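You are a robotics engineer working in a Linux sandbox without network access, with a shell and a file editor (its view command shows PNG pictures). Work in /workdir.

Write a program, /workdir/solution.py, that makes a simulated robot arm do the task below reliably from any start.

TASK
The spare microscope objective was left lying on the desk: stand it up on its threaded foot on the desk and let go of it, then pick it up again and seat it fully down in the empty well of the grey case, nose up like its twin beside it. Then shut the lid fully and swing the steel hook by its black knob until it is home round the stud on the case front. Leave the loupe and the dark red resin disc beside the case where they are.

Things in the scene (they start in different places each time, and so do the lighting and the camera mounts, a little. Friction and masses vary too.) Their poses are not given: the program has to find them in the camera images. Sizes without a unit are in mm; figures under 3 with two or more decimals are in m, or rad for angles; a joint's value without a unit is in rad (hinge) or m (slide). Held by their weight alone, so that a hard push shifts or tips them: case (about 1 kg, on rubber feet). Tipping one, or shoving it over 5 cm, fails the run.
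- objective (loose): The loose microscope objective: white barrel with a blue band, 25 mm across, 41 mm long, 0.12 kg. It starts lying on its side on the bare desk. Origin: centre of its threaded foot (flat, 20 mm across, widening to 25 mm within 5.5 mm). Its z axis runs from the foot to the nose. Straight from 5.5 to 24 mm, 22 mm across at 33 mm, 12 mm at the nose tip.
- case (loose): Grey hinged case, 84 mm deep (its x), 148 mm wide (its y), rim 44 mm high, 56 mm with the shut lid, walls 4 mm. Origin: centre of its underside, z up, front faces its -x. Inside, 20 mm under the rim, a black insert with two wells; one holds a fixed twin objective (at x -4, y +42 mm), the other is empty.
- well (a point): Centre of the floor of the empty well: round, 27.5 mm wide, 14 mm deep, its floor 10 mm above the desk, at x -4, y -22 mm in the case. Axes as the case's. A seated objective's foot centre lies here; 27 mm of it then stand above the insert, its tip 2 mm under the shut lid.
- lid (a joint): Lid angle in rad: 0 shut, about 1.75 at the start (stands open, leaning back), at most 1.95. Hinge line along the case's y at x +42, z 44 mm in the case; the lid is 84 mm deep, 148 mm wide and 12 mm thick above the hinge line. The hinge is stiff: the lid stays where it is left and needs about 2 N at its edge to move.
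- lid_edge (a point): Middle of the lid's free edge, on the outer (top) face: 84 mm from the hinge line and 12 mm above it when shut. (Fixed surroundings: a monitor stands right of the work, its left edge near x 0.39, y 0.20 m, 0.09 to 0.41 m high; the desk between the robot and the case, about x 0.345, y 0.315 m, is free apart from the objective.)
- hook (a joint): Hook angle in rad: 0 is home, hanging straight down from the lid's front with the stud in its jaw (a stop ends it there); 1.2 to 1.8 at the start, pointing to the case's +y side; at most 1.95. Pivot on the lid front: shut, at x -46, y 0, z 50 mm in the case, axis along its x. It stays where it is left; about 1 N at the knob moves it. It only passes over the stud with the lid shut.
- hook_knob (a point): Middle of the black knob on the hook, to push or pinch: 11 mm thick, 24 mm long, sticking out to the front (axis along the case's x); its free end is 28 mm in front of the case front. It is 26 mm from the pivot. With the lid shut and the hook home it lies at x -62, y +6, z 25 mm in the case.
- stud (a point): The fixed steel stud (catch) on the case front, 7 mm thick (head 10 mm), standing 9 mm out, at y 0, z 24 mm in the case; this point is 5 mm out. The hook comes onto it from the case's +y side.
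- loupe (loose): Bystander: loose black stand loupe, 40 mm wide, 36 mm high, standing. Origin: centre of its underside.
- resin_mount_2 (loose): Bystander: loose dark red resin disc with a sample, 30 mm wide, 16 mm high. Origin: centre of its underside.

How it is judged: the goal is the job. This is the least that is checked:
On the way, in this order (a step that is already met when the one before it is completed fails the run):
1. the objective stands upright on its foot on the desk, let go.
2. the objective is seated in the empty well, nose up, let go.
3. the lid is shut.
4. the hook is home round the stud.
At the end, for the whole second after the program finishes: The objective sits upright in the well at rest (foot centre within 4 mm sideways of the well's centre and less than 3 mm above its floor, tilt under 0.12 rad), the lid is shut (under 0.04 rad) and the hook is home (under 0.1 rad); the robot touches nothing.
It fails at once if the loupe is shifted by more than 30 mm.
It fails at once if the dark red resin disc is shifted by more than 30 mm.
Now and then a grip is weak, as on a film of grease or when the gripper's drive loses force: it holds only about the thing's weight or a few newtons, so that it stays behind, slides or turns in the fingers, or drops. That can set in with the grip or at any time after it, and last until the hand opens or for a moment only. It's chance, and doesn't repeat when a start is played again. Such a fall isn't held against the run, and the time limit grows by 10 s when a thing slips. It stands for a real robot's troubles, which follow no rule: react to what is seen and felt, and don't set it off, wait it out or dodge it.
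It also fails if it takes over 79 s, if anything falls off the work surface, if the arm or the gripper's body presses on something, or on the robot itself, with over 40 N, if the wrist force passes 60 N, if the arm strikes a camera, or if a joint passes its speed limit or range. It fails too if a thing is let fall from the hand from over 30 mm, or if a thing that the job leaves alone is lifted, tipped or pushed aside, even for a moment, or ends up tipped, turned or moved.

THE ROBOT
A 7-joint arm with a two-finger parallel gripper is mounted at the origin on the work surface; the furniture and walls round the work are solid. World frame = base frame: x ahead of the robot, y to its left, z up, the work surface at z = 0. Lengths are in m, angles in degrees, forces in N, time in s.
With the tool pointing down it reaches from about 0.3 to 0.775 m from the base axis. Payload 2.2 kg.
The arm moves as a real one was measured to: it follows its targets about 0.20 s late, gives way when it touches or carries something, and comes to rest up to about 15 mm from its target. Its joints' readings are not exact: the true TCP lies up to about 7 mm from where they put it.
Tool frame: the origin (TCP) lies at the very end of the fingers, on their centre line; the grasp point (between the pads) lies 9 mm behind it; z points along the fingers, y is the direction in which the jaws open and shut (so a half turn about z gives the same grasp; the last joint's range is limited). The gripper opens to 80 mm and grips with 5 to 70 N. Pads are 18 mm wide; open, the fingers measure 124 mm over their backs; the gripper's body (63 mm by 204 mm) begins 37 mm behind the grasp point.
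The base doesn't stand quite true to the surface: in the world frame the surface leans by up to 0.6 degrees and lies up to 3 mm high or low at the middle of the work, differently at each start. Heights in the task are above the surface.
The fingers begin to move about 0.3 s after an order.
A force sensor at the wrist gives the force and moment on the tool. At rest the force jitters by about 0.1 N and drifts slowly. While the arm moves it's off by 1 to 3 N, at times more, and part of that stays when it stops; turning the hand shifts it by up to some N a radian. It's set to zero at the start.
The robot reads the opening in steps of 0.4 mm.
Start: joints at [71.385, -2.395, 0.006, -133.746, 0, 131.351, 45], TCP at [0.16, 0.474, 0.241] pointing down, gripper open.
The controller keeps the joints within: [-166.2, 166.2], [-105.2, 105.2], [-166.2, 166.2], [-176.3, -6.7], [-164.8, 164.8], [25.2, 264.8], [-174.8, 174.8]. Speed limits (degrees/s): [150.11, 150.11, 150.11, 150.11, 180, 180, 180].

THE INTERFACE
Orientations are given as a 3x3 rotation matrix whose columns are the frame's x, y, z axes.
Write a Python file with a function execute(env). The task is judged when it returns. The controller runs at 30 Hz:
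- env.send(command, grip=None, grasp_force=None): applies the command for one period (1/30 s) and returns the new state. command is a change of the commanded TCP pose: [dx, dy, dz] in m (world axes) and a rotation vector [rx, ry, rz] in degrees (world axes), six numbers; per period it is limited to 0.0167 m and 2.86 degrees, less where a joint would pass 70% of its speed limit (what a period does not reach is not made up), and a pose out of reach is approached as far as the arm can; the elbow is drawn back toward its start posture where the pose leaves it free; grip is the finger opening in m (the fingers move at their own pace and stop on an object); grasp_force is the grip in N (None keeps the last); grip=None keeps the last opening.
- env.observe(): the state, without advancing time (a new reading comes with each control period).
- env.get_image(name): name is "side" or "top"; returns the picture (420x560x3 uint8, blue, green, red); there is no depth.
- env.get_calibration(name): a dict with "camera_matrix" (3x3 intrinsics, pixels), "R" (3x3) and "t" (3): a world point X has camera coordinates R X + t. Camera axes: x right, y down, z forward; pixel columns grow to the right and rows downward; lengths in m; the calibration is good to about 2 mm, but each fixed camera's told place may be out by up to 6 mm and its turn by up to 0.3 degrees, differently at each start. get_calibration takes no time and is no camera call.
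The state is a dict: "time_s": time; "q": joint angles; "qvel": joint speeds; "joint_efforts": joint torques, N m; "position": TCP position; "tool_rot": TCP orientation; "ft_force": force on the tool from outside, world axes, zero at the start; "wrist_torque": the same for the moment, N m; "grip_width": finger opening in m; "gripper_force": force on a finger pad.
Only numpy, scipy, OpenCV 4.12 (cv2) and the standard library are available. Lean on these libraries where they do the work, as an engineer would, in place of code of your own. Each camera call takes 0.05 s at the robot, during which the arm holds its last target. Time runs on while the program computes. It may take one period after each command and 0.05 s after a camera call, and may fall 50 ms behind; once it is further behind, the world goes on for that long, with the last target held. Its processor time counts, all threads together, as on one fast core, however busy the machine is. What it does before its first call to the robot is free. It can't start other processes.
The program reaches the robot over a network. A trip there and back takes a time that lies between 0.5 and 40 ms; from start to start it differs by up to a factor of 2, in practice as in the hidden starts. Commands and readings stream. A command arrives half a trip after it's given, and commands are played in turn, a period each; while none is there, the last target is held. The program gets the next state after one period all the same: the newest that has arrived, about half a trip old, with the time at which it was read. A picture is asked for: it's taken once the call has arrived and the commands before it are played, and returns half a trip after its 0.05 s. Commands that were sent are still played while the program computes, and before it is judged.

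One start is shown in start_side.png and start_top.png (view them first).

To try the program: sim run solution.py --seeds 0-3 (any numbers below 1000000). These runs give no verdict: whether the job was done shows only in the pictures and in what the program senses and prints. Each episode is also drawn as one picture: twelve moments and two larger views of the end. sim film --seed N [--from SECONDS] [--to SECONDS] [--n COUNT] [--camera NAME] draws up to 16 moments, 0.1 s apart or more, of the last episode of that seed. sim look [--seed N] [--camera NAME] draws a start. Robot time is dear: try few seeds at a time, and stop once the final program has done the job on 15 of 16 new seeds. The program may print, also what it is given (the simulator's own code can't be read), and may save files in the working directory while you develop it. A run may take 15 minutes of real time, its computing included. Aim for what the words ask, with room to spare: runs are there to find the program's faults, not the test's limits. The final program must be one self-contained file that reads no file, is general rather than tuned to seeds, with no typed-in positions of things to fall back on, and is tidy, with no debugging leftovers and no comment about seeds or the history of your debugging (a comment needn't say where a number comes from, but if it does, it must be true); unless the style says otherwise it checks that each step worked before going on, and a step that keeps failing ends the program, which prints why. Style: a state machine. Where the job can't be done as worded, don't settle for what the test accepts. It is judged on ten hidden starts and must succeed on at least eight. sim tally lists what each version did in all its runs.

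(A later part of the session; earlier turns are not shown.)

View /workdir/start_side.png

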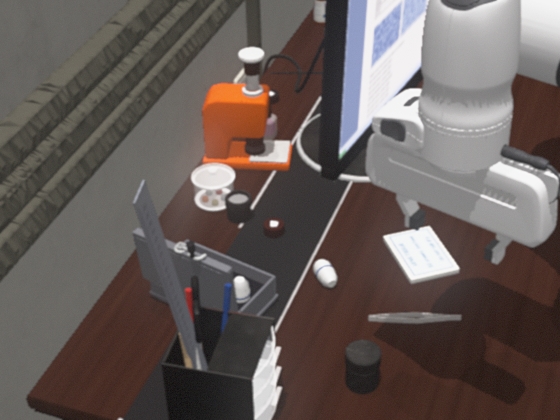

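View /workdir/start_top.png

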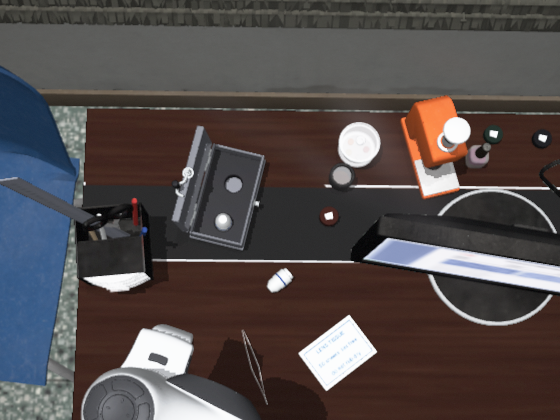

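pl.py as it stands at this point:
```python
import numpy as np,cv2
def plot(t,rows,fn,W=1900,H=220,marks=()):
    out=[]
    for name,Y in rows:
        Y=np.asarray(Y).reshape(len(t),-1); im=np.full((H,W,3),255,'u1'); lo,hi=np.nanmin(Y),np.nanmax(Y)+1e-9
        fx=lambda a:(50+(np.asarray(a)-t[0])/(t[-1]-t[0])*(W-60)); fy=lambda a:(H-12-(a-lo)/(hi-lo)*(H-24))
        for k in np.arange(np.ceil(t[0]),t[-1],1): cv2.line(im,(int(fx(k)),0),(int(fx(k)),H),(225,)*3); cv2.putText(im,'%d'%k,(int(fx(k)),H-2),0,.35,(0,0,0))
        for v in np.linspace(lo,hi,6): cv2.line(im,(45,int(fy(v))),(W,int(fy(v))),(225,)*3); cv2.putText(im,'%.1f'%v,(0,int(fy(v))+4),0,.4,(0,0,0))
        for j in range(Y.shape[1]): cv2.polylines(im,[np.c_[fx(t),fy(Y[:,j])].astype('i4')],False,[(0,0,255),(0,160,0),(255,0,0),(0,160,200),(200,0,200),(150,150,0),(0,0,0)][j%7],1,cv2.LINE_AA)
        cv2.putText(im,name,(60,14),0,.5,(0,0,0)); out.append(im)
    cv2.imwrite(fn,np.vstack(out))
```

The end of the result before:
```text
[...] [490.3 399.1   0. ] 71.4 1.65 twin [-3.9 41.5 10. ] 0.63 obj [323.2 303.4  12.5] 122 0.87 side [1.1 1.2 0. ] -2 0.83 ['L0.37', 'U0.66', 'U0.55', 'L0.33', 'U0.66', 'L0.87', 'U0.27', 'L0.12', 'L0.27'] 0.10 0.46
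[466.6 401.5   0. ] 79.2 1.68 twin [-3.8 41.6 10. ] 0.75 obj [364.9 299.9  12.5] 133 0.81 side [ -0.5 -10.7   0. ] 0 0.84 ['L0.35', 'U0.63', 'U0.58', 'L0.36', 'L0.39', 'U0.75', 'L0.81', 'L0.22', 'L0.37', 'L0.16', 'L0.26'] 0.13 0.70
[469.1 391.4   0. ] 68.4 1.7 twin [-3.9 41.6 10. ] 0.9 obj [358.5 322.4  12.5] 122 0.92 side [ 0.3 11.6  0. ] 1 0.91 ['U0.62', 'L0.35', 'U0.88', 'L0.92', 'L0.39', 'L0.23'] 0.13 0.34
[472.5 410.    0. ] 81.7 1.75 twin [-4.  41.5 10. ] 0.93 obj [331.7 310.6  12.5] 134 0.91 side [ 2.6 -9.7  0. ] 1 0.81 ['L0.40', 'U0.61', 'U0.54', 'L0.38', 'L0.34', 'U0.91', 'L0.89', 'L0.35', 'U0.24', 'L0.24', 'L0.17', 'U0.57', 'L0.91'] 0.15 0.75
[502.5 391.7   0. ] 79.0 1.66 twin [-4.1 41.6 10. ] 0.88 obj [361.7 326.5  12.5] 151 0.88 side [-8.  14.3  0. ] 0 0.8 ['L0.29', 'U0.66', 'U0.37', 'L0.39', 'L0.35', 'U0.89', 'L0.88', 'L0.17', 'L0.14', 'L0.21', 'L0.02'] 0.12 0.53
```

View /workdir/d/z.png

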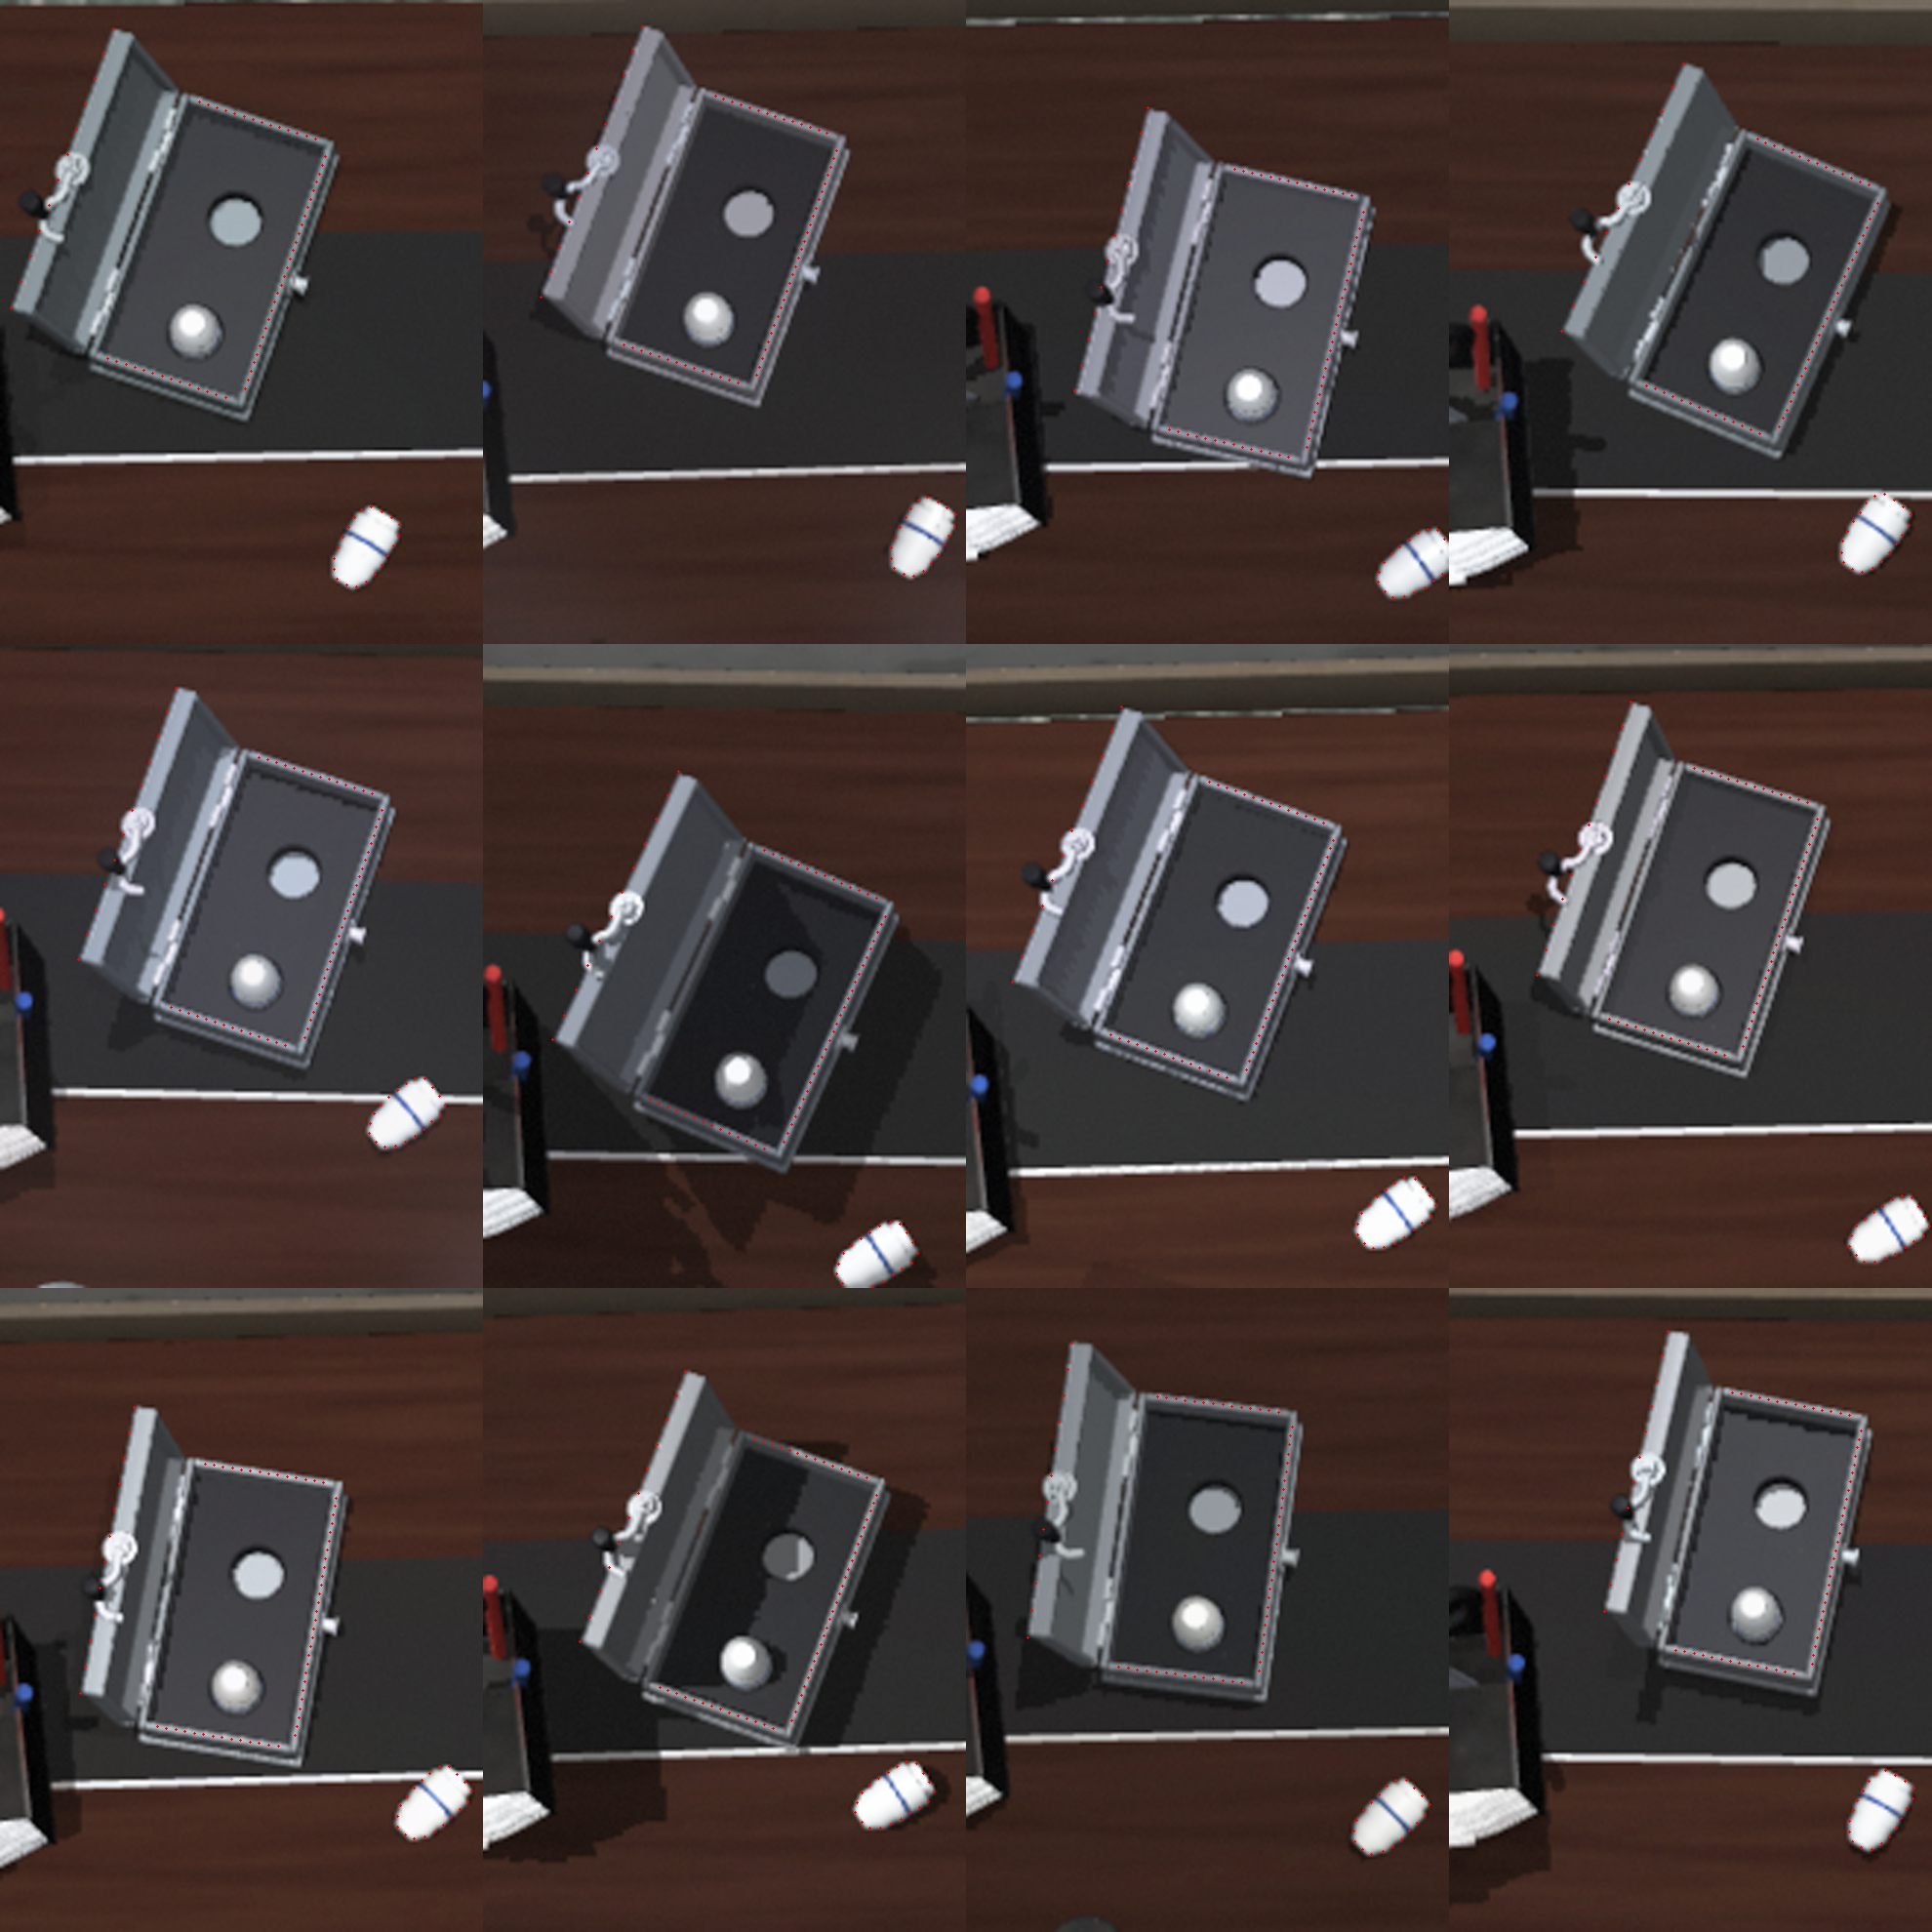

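```bash
cd /workdir; cat > p_arm.py <<'E'
# ------------------------------------------------------------------------------------- arm

PERIOD = 1 / 30
# Modified Denavit-Hartenberg rows (a, d, alpha) of the arm.
LINKS = [(0, 0.333, 0), (0, 0, -90), (0, 0.316, 90), (0.0825, 0, 90),
         (-0.0825, 0.384, -90), (0, 0, 90), (0.088, 0, 90)]
JOINT_STEP = 0.6 * np.array([150, 150, 150, 150, 180, 180, 180]) * DEG * PERIOD
# How far each joint's target must lead it to overcome friction, set a little short.
FRICTION = np.array([0.2, 0.4, 0.2, 0.4, 0.65, 0.65, 0.45]) * DEG
PAD_HALF, TIP_THICKNESS, PAD_SETBACK = 9 * MM, 8 * MM, 9 * MM
GRIP_FORCE = 40.0


def pose(position, heading, lean=(0, 0, 0)):
    """A pose as six numbers that can be interpolated: the TCP, the lean and the heading.

    The heading is that of the tool's x axis with the tool pointing down. The lean is a level
    vector to where the hand then leans, as long as the angle.
    """
    return np.r_[position, lean[:2], heading]


def orientation(target):
    return (Rotation.from_rotvec([-target[4], target[3], 0])
            * Rotation.from_euler("xz", [np.pi, target[5]]))


def shifted(target, offset):
    return target + np.r_[offset, 0, 0, 0]


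def twist(position, rotation, from_position, from_rotation):
    return np.r_[position - from_position, (rotation * from_rotation.inv()).as_rotvec()]


def jacobian(state):
    frame, columns = np.eye(4), []
    for (a, d, alpha), q in zip(LINKS, np.radians(state["q"])):
        c, s, ca, sa = np.cos(q), np.sin(q), np.cos(alpha * DEG), np.sin(alpha * DEG)
        frame = frame @ [[c, -s, 0, a], [s * ca, c * ca, -sa, -d * sa],
                         [s * sa, c * sa, ca, d * ca], [0, 0, 0, 1]]
        columns.append(frame[:3, 2:].T)
    axes, origins = np.transpose(columns, (1, 0, 2))
    return np.hstack([np.cross(axes, state["position"] - origins), axes]).T


class Arm:
    """Follows a reference pose, making up for the joints' friction and sag."""

    def __init__(self, env):
        self.env = env
        self.state = env.observe()
        x_axis = self.rotation[:, 0]
        self.reference = pose(self.position, np.arctan2(x_axis[1], x_axis[0]))
        self.commanded = self.position.copy(), Rotation.from_matrix(self.rotation)
        self.in_transit = deque([self.reference] * 3, maxlen=3)
        self.expected = self.reference  # where the lagging arm should be by now
        self.bias = np.zeros(6)
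        self.lead = np.zeros(7)  # the friction allowance in use, from -1 to 1 for each joint
        self.forces = deque([self.state["ft_force"]], maxlen=5)
        self.opening = 80 * MM
        self.carrying = False
        self.force_limit = 30.0

    @property
    def position(self):
        return np.asarray(self.state["position"])

    @property
    def rotation(self):
        return np.asarray(self.state["tool_rot"])

    @property
    def width(self):
        return self.state["grip_width"]

    def force(self, periods=2):
        return np.mean(list(self.forces)[-periods:], axis=0)

    def step(self, reference, correct=True):
        """Send one period of the reference, or several if a joint would be too fast."""
        J = jacobian(self.state)
        inverse = np.linalg.pinv(J)
        rotation = orientation(reference)
        motion = twist(reference[:3], rotation, self.reference[:3], orientation(self.reference))
        if np.any(np.abs(inverse @ motion) > JOINT_STEP):
            self.step((self.reference + reference) / 2)
            return self.step(reference)

        catching_up = 0.23 * (self.in_transit[0] - self.expected)
        self.expected = self.expected + catching_up
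        self.in_transit.append(reference)
        self.reference = reference
        if correct:
            error = twist(self.expected[:3], orientation(self.expected),
                          self.position, Rotation.from_matrix(self.rotation))
            speed = (np.linalg.norm(catching_up[:3]) + 0.1 * np.linalg.norm(catching_up[3:])) / PERIOD
            self.bias += 2.2 * PERIOD * error / (1 + (speed / 0.06) ** 2)
            wanted = inverse @ (motion + 4 * PERIOD * error)
            self.lead = np.clip(self.lead + np.clip(wanted / (0.04 * DEG), -0.4, 0.4), -1, 1)
        offset = self.bias + J @ (self.lead * FRICTION)

        change = twist(reference[:3] + offset[:3], Rotation.from_rotvec(offset[3:]) * rotation,
                       *self.commanded)
        change /= max(1, np.linalg.norm(change[:3]) / 0.016, np.linalg.norm(change[3:]) / (2.8 * DEG))
        self.commanded = (self.commanded[0] + change[:3],
                          Rotation.from_rotvec(change[3:]) * self.commanded[1])
        self.state = self.env.send(np.r_[change[:3], change[3:] / DEG],
                                   grip=self.opening, grasp_force=GRIP_FORCE)
        self.forces.append(self.state["ft_force"])
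        if np.linalg.norm(self.force()) > self.force_limit:
            self.halt()
            raise StepFailed("the hand ran into something")
        if self.carrying and self.width < 10 * MM:
            self.carrying = False
            raise StepFailed("the objective slipped out of the fingers")

    def halt(self):
        """Take the place where the arm is as the reference."""
        self.reference = self.expected = np.r_[self.position, self.expected[3:]]
        self.in_transit.extend([self.reference] * 3)

    def wait(self, seconds, correct=True):
        for _ in range(round(seconds / PERIOD)):
            self.step(self.reference, correct)

    def move(self, *waypoints, speed=0.25):
        """Go by way of the waypoints, rounding the corners."""
        path = [self.reference]
        for target in waypoints:
            change = target - path[-1]
            seconds = max(np.linalg.norm(change[:3]) / speed, np.linalg.norm(change[3:5]) / (45 * DEG),
                          np.linalg.norm(change[3:]) / (78 * DEG), PERIOD)
            path += list(np.linspace(path[-1], target, int(np.ceil(seconds / PERIOD)) + 1)[1:])
        window = np.hanning(13)[1:-1]
        padded = np.pad(path, ((4, 5), (0, 0)), mode="edge")
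        for reference in ndimage.convolve1d(padded, window / window.sum(), axis=0, mode="nearest"):
            self.step(reference)

    def settle(self, tolerance, timeout=1.0):
        """Wait until the TCP has stayed near the reference for three periods."""
        near = 0
        for _ in range(round(timeout / PERIOD)):
            self.step(self.reference)
            near = near + 1 if np.linalg.norm(self.position - self.reference[:3]) < tolerance else 0
            if near == 3:
                return

    def press(self, direction, distance, force, speed=0.02, tare=None, give=0.0):
        """Advance until this force resists; tell whether it did within the distance.

        With give, in m/s per N, the hand yields to sideways forces on the way.
        """
        tare = self.force(5) if tare is None else tare
        steps = round(distance / speed / PERIOD)
        for i in range(steps + 8):
            felt = self.force() - tare
            if -felt @ direction > force:
                self.halt()
                return True
            sideways = felt - (felt @ direction) * direction
            sideways *= 1 - 1.2 / max(np.linalg.norm(sideways), 1.2)
            velocity = speed * direction * (i < steps) + give * sideways
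            self.step(shifted(self.reference, velocity * PERIOD))
        return False

    def grip(self):
        """Close the fingers and check that they hold the objective firmly."""
        self.opening = 0.0
        self.wait(0.35)
        widths = deque(maxlen=4)
        for _ in range(45):
            self.step(self.reference, correct=False)
            widths.append(self.width)
            if len(widths) == 4 and np.ptp(widths) < 0.3 * MM and self.state["gripper_force"] > 0.5:
                break
        if self.width < 18 * MM:
            raise StepFailed("the fingers closed on nothing")
        self.carrying = True

    def release(self, opening):
        self.carrying = False
        self.opening = opening
        for _ in range(30):
            self.step(self.reference, correct=False)
            if self.width > opening - 4 * MM:
                return

    def fingertip_height(self):
        """The height of the lowest corner of the fingertips."""
        corner = PAD_HALF, self.width / 2 + TIP_THICKNESS
        return self.position[2] - np.abs(self.rotation[2, :2]) @ corner


E
cat > p_task.py <<'E'
# ------------------------------------------------------------------------------------ task

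# Where the objective is turned and stood up: on the free desk, as far as it can be from the monitor.
WORK_SPOT = np.array([0.335, 0.327, 0.0])
MONITOR_EDGE = np.array([0.39, 0.20])
TO_ROBOT = 222 * DEG
SLANT = 45 * DEG * heading_vector(TO_ROBOT)
UPRIGHT_GRIP = 16 * MM  # TCP above the foot: on the straight barrel, yet clear of the insert
MAX_FAILURES = 4


def nearest_half_turn(heading, near):
    """The heading or its opposite, whichever is nearer: both give the same grasp."""
    return near + wrap(2 * (heading - near)) / 2


class Job:
    """The state machine. Each state is a method that returns the next state."""

    def __init__(self, env):
        self.env = env
        self.arm = Arm(env)
        self.home = self.arm.reference
        self.case = None
        self.lid_angle = None
        self.objective = None
        self.scenery = []  # centres of the bright patches that are not the objective
        self.camera_error = np.zeros(3)  # a place as the top camera has it, less as the arm has it
        self.desk = None  # height of the desk as the arm has it
        self.held = None  # the objective and the hand's pose when it was gripped

    def run(self):
        state, failures = self.survey, {}
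        while state is not None:
            try:
                state = state()
            except StepFailed as failure:
                name = state.__name__
                failures[name] = failures.get(name, 0) + 1
                print(f"{name}: {failure}")
                if failures[name] == MAX_FAILURES:
                    print(f"Giving up: {name} failed {MAX_FAILURES} times.")
                    return
                state = self.recovery(state)
        print("The objective is seated, the lid is shut and the hook is home.")

    def recovery(self, state):
        if state in (self.survey, self.shut_lid, self.swing_hook):
            return state
        return self.withdraw

    # Seeing.

    def picture(self, name):
        return Picture(self.env.get_image(name), self.env.get_calibration(name))

    def find_objective(self, picture, case):
        """The first patch, from the work spot outwards, that has the objective's outline."""
        patches = [(picture.on_plane(b.mean(axis=0), 20 * MM), b) for b in picture.blobs()]
        for place, blob in sorted(patches, key=lambda p: np.linalg.norm(p[0] - WORK_SPOT)):
            is_twin = np.linalg.norm((case.to_local(place) - TWIN)[:2]) < 10 * MM
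            if is_twin or any(np.linalg.norm(place - s) < 4 * MM for s in self.scenery):
                continue
            objective = explain_blob(picture, blob, INSERT_Z if case.contains(place) else 0.0)
            if objective.match > 0.6:
                return objective
        raise StepFailed("the objective is not in view")

    def to_arm(self, point):
        return point - self.camera_error + (self.desk or 0.0) * UP

    def case_point(self, x, y, z):
        return self.to_arm(self.case.to_world([x, y, z]))

    def calibrate(self, released):
        """Correct the camera's error from where the objective is seen after it was put down."""
        before, grip_position, grip_rotation = self.held
        position, rotation = released
        carry = rotation @ np.diag([1, 0, 1]) @ grip_rotation.T  # the jaws centre it along tool y
        expected = position + carry @ (self.to_arm(before.point(18 * MM)) - grip_position)
        miss = (self.to_arm(self.objective.point(18 * MM)) - expected)[:2]
        sensitivity = (np.eye(3) - carry)[:2, :2]
        update = np.linalg.lstsq(sensitivity, miss, rcond=0.3)[0]
        DBG('calib', self.camera_error * 1e3, 'update', update * 1e3)
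        return update

    # Handling.

    def touch_desk(self, target):
        """Lower the open fingers round the lying objective until they are just above the desk."""
        arm = self.arm
        margin = 16 * MM if self.desk is None else 7 * MM
        arm.move(np.r_[target[:2], 70 * MM, target[3:]], shifted(target, margin * UP))
        arm.settle(2 * MM, 0.6)
        if not arm.press(-UP, 2 * margin, 3.0) or abs(arm.fingertip_height()) > 12 * MM:
            raise StepFailed("the fingertips did not find the desk")
        height = arm.fingertip_height()
        DBG('desk', height * 1e3, (arm.position - target[:3]) * 1e3)
        arm.move(shifted(arm.reference, 1.2 * MM * UP))
        return height

    def grip_objective(self):
        self.arm.grip()
        self.held = self.objective, self.arm.position, self.arm.rotation
        DBG('grip', self.arm.width * 1e3, self.arm.state['gripper_force'], (self.arm.position - self.to_arm(self.objective.foot)) * 1e3)

    def put_down(self, opening):
        """Lower the objective until it touches, let go, and return the hand's pose."""
        arm = self.arm
        arm.settle(2 * MM, 0.5)
        if not arm.press(-UP, 25 * MM, 3.0, speed=0.015):
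            raise StepFailed("the objective did not touch down")
        arm.wait(0.1, correct=False)
        released = arm.position, arm.rotation
        DBG('down', arm.position * 1e3)
        arm.release(opening)
        return released

    def back_off_and_look(self):
        """Draw the slanted hand back towards the robot and find the objective."""
        arm = self.arm
        place = self.to_arm(WORK_SPOT + self.camera_error) + 55 * MM * heading_vector(TO_ROBOT)
        arm.move(pose(place + 68 * MM * UP, arm.reference[5], SLANT))
        arm.wait(0.15)
        self.objective = self.find_objective(self.picture("top"), self.case)
        DBG('seen', self.objective)

    # States.

    def survey(self):
        top = self.picture("top")
        self.case = find_case(top)
        self.objective = self.find_objective(top, self.case)
        places = [top.on_plane(blob.mean(axis=0), 20 * MM) for blob in top.blobs()]
        middle = self.objective.point(LENGTH / 2)
        self.scenery = [p for p in places if np.linalg.norm(p - middle) > LENGTH / 2]
        aside = fit_objective(self.picture("side"), self.objective, reaches=(10, 6, 3, 1.6))
        if aside.match > 0.6:  # the cameras err independently, so the truth is likeliest between
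            self.camera_error = 0.4 * (middle - aside.point(LENGTH / 2))
        DBG('survey', self.case, self.objective, self.camera_error * 1e3)
        return self.next_for_objective()

    def next_for_objective(self):
        objective = self.objective
        if objective.upright:
            return self.seat
        at_spot = np.linalg.norm((self.to_arm(objective.point(LENGTH / 2)) - WORK_SPOT)[:2]) < 25 * MM
        if at_spot and abs(wrap(objective.heading - TO_ROBOT)) < 15 * DEG and self.desk is not None:
            return self.stand
        return self.turn

    def withdraw(self):
        """After a failed step: put down whatever is held, clear the view and look afresh."""
        arm = self.arm
        arm.carrying = False
        arm.opening = 50 * MM
        arm.wait(0.5)
        arm.move(np.r_[arm.reference[:2], 0.12, arm.reference[3:]], np.r_[self.home[:5], arm.reference[5]])
        arm.wait(0.3)
        self.objective = self.find_objective(self.picture("top"), self.case)
        return self.next_for_objective()

    def turn(self):
        """Lay the objective on the work spot with its nose towards the robot."""
        arm, objective = self.arm, self.objective
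        heading = nearest_half_turn(objective.heading, 120 * DEG)
        final_heading = heading + wrap(TO_ROBOT - objective.heading)
        # Leaning about the objective's axis lifts the end of the hand that overhangs the case.
        across = heading_vector(objective.heading + np.pi / 2)
        lean = -8 * DEG * across * np.sign(across @ (self.case.origin - objective.foot))
        arm.opening = 70 * MM if self.desk is None else 50 * MM
        grasp_point = self.to_arm(objective.point(16 * MM))
        self.desk = self.touch_desk(pose(grasp_point - PAD_SETBACK * lean - 6 * MM * UP, heading, lean))
        self.grip_objective()

        height = arm.reference[2]
        above = WORK_SPOT + (height + 15 * MM) * UP
        arm.move(shifted(arm.reference, 15 * MM * UP), pose(above, heading, lean), speed=0.1)
        arm.move(pose(above, final_heading), pose(above - 9 * MM * UP, final_heading), speed=0.06)
        released = self.put_down(46 * MM)
        self.back_off_and_look()
        if self.next_for_objective() != self.stand:
            raise StepFailed("the objective does not lie as it was put")
        self.camera_error[:2] += self.calibrate(released)
        return self.stand

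    def stand(self):
        """Grip the objective at a slant and stand it up with a half turn about the fingers."""
        arm, objective = self.arm, self.objective
        heading = nearest_half_turn(objective.heading, arm.reference[5])
        final_heading = heading - np.pi if heading > 130 * DEG else heading + np.pi
        lean = 45 * DEG * heading_vector(objective.heading)
        fingers = orientation(pose(WORK_SPOT, heading, lean)).apply([0, 0, 1])
        arm.opening = 46 * MM
        grasp_point = self.to_arm(objective.point(19 * MM))
        self.touch_desk(pose(grasp_point + PAD_SETBACK * fingers, heading, lean))
        self.grip_objective()

        # The hand's ends swing 50 mm below the grasp point on the way round.
        down = WORK_SPOT + (self.desk + 19 * MM) * UP + PAD_SETBACK * fingers
        direction = np.sign(final_heading - heading)
        arm.move(shifted(arm.reference, 20 * MM * UP),
                 pose(down + 52 * MM * UP, heading + direction * 35 * DEG, lean),
                 pose(down + 52 * MM * UP, final_heading - direction * 35 * DEG, lean),
                 pose(down + 20 * MM * UP, final_heading, lean),
                 pose(down + 7 * MM * UP, final_heading, lean), speed=0.08)
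        released = self.put_down(46 * MM)
        self.back_off_and_look()
        if not self.objective.upright:
            raise StepFailed("the objective does not stand")
        self.calibrate(released)
        return self.seat

    def seat(self):
        """Grip the standing objective from above and lower it into the well."""
        arm = self.arm
        heading = self.case.yaw
        foot = self.to_arm(self.objective.foot)
        arm.opening = 50 * MM
        arm.move(pose(foot + 70 * MM * UP, heading), pose(foot + 55 * MM * UP, heading))
        arm.move(pose(foot + UPRIGHT_GRIP * UP, heading), speed=0.08)
        arm.settle(0.8 * MM)
        self.grip_objective()
        off_centre = self.case.axes[:, 0] * (self.case.axes[:, 0] @ (arm.position - foot))
        seated = pose(self.case_point(*WELL) + off_centre + (arm.position - foot)[2] * UP, heading)

        travel = seated[2] + 48 * MM
        arm.move(np.r_[arm.reference[:2], travel, arm.reference[3:]],
                 np.r_[seated[:2], travel, seated[3:]], speed=0.18)
        arm.move(shifted(seated, 22 * MM * UP), speed=0.06)
        arm.settle(0.6 * MM, 1.2)
        DBG('above', (arm.position - seated[:3]) * 1e3)
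        arm.press(-UP, 30 * MM, 8.0, speed=0.015, give=2 * MM)
        DBG('seated', (arm.position - seated[:3]) @ self.case.axes * 1e3, arm.force())
        if arm.position[2] > seated[2] + 5 * MM:
            raise StepFailed("the objective did not enter the well")
        self.well_miss = arm.position - seated[:3]
        arm.release(38 * MM)
        return self.check_seat

    def check_seat(self):
        arm = self.arm
        arm.move(shifted(arm.reference, 55 * MM * UP),
                 pose(self.case_point(*WELL) + (-0.12, -0.02, 0.13), self.case.yaw - 50 * DEG))
        arm.wait(0.2)
        top = self.picture("top")
        self.case = fit_case(top, self.case)
        self.lid_angle = find_open_lid(top, self.case)
        seen = fit_objective(top, Objective(self.case.to_world(WELL), None))
        miss = np.linalg.norm(self.case.to_local(seen.foot) - WELL)
        DBG('check', self.case, self.lid_angle, seen.match, (self.case.to_local(seen.foot) - WELL) * 1e3)
        if seen.match < 0.5 or miss > 2.5 * MM:
            raise StepFailed("the objective is not seen seated in the well")
        return self.shut_lid

    def shut_lid(self):
        """Straddle the lid's edge and draw it down with the finger behind it."""
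        arm, case = self.arm, self.case
        arm.opening = 40 * MM
        left = case.axes[:, 1]

        def pushing(angle):
            # Leaning to the left keeps the forearm away from the monitor.
            lean = np.interp(angle, [0.5, 1.4], [25, 8]) * DEG
            corner = case.axes @ [arm.opening / 2, 0, -PAD_HALF * np.sin(lean)]
            contact = self.case_point(*lid_point(angle, 72 * MM, -36 * MM))
            return pose(contact - corner, case.yaw - np.pi / 2, lean * left)

        start = shifted(pushing(self.lid_angle), 13 * MM * case.axes[:, 0])
        arm.move(shifted(start, 35 * MM * UP))
        arm.move(start, speed=0.08)
        arm.move(pushing(self.lid_angle - 0.1), speed=0.03)
        arm.move(*map(pushing, np.linspace(self.lid_angle - 0.2, 0.1, 12)), speed=0.07)
        pressed = arm.press(-UP, 18 * MM, 7.0)
        gap = arm.position[2] - pushing(0.0)[2]
        DBG('lid', pressed, gap * 1e3)
        arm.move(shifted(arm.reference, 25 * MM * UP))
        if not pressed or gap > 4 * MM:
            raise StepFailed("the lid is not down on the rim")
        return self.swing_hook

    def swing_hook(self):
        """With closed fingers, push the knob half way down from above, then home from the side."""
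        arm, case = self.arm, self.case
        arm.opening = 0.0
        left = case.axes[:, 1]
        lean = 10 * DEG

        def at(y, z):
            return pose(self.case_point(-66 * MM, y, z), case.yaw, lean * left)

        def knob(angle):
            return np.array([KNOB_ARM * np.sin(angle), HOOK_PIVOT_Z - KNOB_ARM * np.cos(angle)])

        on_top = np.array([0, KNOB_RADIUS])
        beside = np.array([KNOB_RADIUS + TIP_THICKNESS, -5 * MM])
        half_way = knob(45 * DEG)
        arm.move(at(KNOB_ARM, 85 * MM), at(KNOB_ARM, 76 * MM))
        arm.settle(1.5 * MM, 0.6)
        arm.move(*(at(*knob(a * DEG) + on_top) for a in (90, 75, 60, 45)), speed=0.04)
        arm.wait(0.15)
        arm.move(at(*half_way + on_top + (3 * MM, 6 * MM)), at(*half_way + (24 * MM, 10 * MM)),
                 at(*half_way + beside + (8 * MM, 0)), speed=0.06)
        arm.settle(1.5 * MM, 0.6)
        tare = arm.force(5)
        home = at(*KNOB_HOME[1:] + beside)
        arm.move(at(*half_way + beside), shifted(home, 6 * MM * left), speed=0.03)
        stopped = arm.press(-left, 14 * MM, 4.0, speed=0.01, tare=tare)
        short = (arm.position - home[:3]) @ left
        DBG('hook', stopped, short * 1e3, case.to_local(arm.position + self.camera_error - self.desk * UP) * 1e3)
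        arm.move(shifted(arm.reference, 8 * MM * left), at(30 * MM, 90 * MM), speed=0.12)
        arm.move(self.home)
        arm.wait(0.3)
        self.picture("top"); self.picture("side")
        if not stopped or short > 4 * MM:
            raise StepFailed("the hook did not come to its stop")
        return None


def execute(env):
    Job(env).run()
E
cat > p_dbg.py <<'E'

import pickle as _pk, hashlib as _h, traceback as _tb
np.set_printoptions(suppress=True, linewidth=250, precision=2)
_G={}
def DBG(*a):
    def f(x):
        if isinstance(x,Objective): return f'Obj({x.foot*1e3} h={None if x.upright else round(x.heading/DEG%360,1)} m={x.match:.2f})'
        if isinstance(x,Case): return f'Case({x.origin*1e3} {x.yaw/DEG:.1f})'
        return round(float(x),2) if isinstance(x,float) else x
    print('%.1f'%_G['j'].arm.state['time_s'],*map(f,a))
class _Env:
    def __init__(s,e): s.e=e; s.L=[]; s.I=[]
    def __getattr__(s,k): return getattr(s.e,k)
    def send(s,c,grip=None,grasp_force=None):
        r=s.e.send(c,grip=grip,grasp_force=grasp_force); a=_G['j'].arm
        s.L.append(dict(r,ref=a.reference,exp=a.expected,bias=a.bias.copy(),lead=a.lead,cmd=a.commanded[0])); return r
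    def get_image(s,n):
        i=s.e.get_image(n); s.I.append((n,len(s.L),i)); return i
def execute(env):
    e=_Env(env); j=_G['j']=Job(e)
    cal={k:env.get_calibration(k) for k in('top','side')}
    h=_h.md5(np.asarray(cal['top']['t']).tobytes()).hexdigest()[:6]
    try: j.run()
    except Exception: print(_tb.format_exc())
    finally: print(h); _pk.dump((e.L,e.I,cal,None if j.case is None else (j.case.origin,j.case.yaw)),open(f'd/run_{h}.pkl','wb'))
E
cat > mk.sh <<'E'
cat p_head.py p_vis.py p_arm.py p_task.py p_dbg.py > dev.py
cat p_head.py p_vis.py p_arm.py p_task.py | grep -v 'DBG(' > solution.py
E
cat > lg.py <<'E'
import sys,pickle
from pl import *
L,I,cal,c=pickle.load(open(f'd/run_{sys.argv[1]}.pkl','rb'))
a,b=(float(sys.argv[2]),float(sys.argv[3])) if len(sys.argv)>2 else (0,99)
L=[l for l in L if a<=l['time_s']<=b]
g=lambda k:np.array([l[k] for l in L]); t=g('time_s'); p=g('position')
plot(t,[('z',np.clip(np.c_[p[:,2],g('ref')[:,2]]*1e3,-10,130)),('pos-exp',np.clip((p-g('exp')[:,:3])*1e3,-8,8)),('bias',g('bias')[:,:3]*1e3),('F',g('ft_force')),('w,gf',np.c_[g('grip_width')*1e3,g('gripper_force')]),('q',g('q'))],'d/a.png',H=250)
E
sh mk.sh; sim run dev.py --seeds 0
```

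```text
seed 0: ran (38.88 s, 0.29 s of it while the program computed)
  peaks (forces smoothed over 0.04 s; joint_speed as a share of its limit): {'wrist_N': 12.02, 'joint_speed': 0.54}
  printed:
    0.0 survey Case([487.94 388.96   0.  ] 67.0) Obj([376.81 316.9   12.5 ] h=144.6 m=0.85) [ 3.48 -3.73  0.  ]
    3.5 desk 4.99 [-0.78  0.8   4.62]
    4.9 grip 23.34 39.99 [-11.05  13.39  -4.71]
    8.4 down [336.36 327.02  12.12]
    10.4 seen Obj([358.07 324.58  12.5 ] h=219.5 m=0.92)
    10.4 calib [ 3.48 -3.73  0.  ] update [14.62 -1.11]
    12.2 desk 5.48 [0.68 0.97 0.77]
    13.3 grip 23.34 40.04 [-9.96 -5.18 -5.69]
    17.1 down [340.54 332.2   29.69]
    18.5 seen Obj([339.85 322.09  -0.  ] h=None m=0.95)
    18.5 calib [18.1  -4.83  0.  ] update [-14.44  -1.7 ]
    22.6 grip 23.34 39.84 [ 0.54  1.28 13.54]
    26.3 above [ 2.84  2.22 20.55]
    27.7 seated [-0.35 -0.51 15.25] [-0.96 -1.23  6.87]
    seat: the objective did not enter the well
    withdraw: the objective is not in view
    withdraw: the objective is not in view
    withdraw: the objective is not in view
    withdraw: the objective is not in view
    Giving up: withdraw failed 4 times.
    65124f
seed 0 drawn, picture: /workdir/pics/film_16_0.png
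1 run
```

```bash
cd /workdir; python3 lg.py 65124f; cat > im.py <<'E'
import sys,pickle,cv2,numpy as np
L,I,cal,c=pickle.load(open(f'd/run_{sys.argv[1]}.pkl','rb'))
T=[cv2.resize((i[90:340,130:380] if n=='top' else i[130:380,130:380]),None,fx=1.9,fy=1.9,interpolation=cv2.INTER_CUBIC) for n,k,i in I][:12]
while len(T)%4: T.append(T[0]*0)
cv2.imwrite('d/i.png',np.vstack([np.hstack(T[i:i+4]) for i in range(0,len(T),4)]))
E
python3 im.py 65124f; sim film --seed 0 --from 3 --to 28 --n 16 --camera side
```

View /workdir/d/a.png

View /workdir/d/i.png

View /workdir/pics/film_16_0.png

```text
picture: /workdir/pics/part_0_0.png
```

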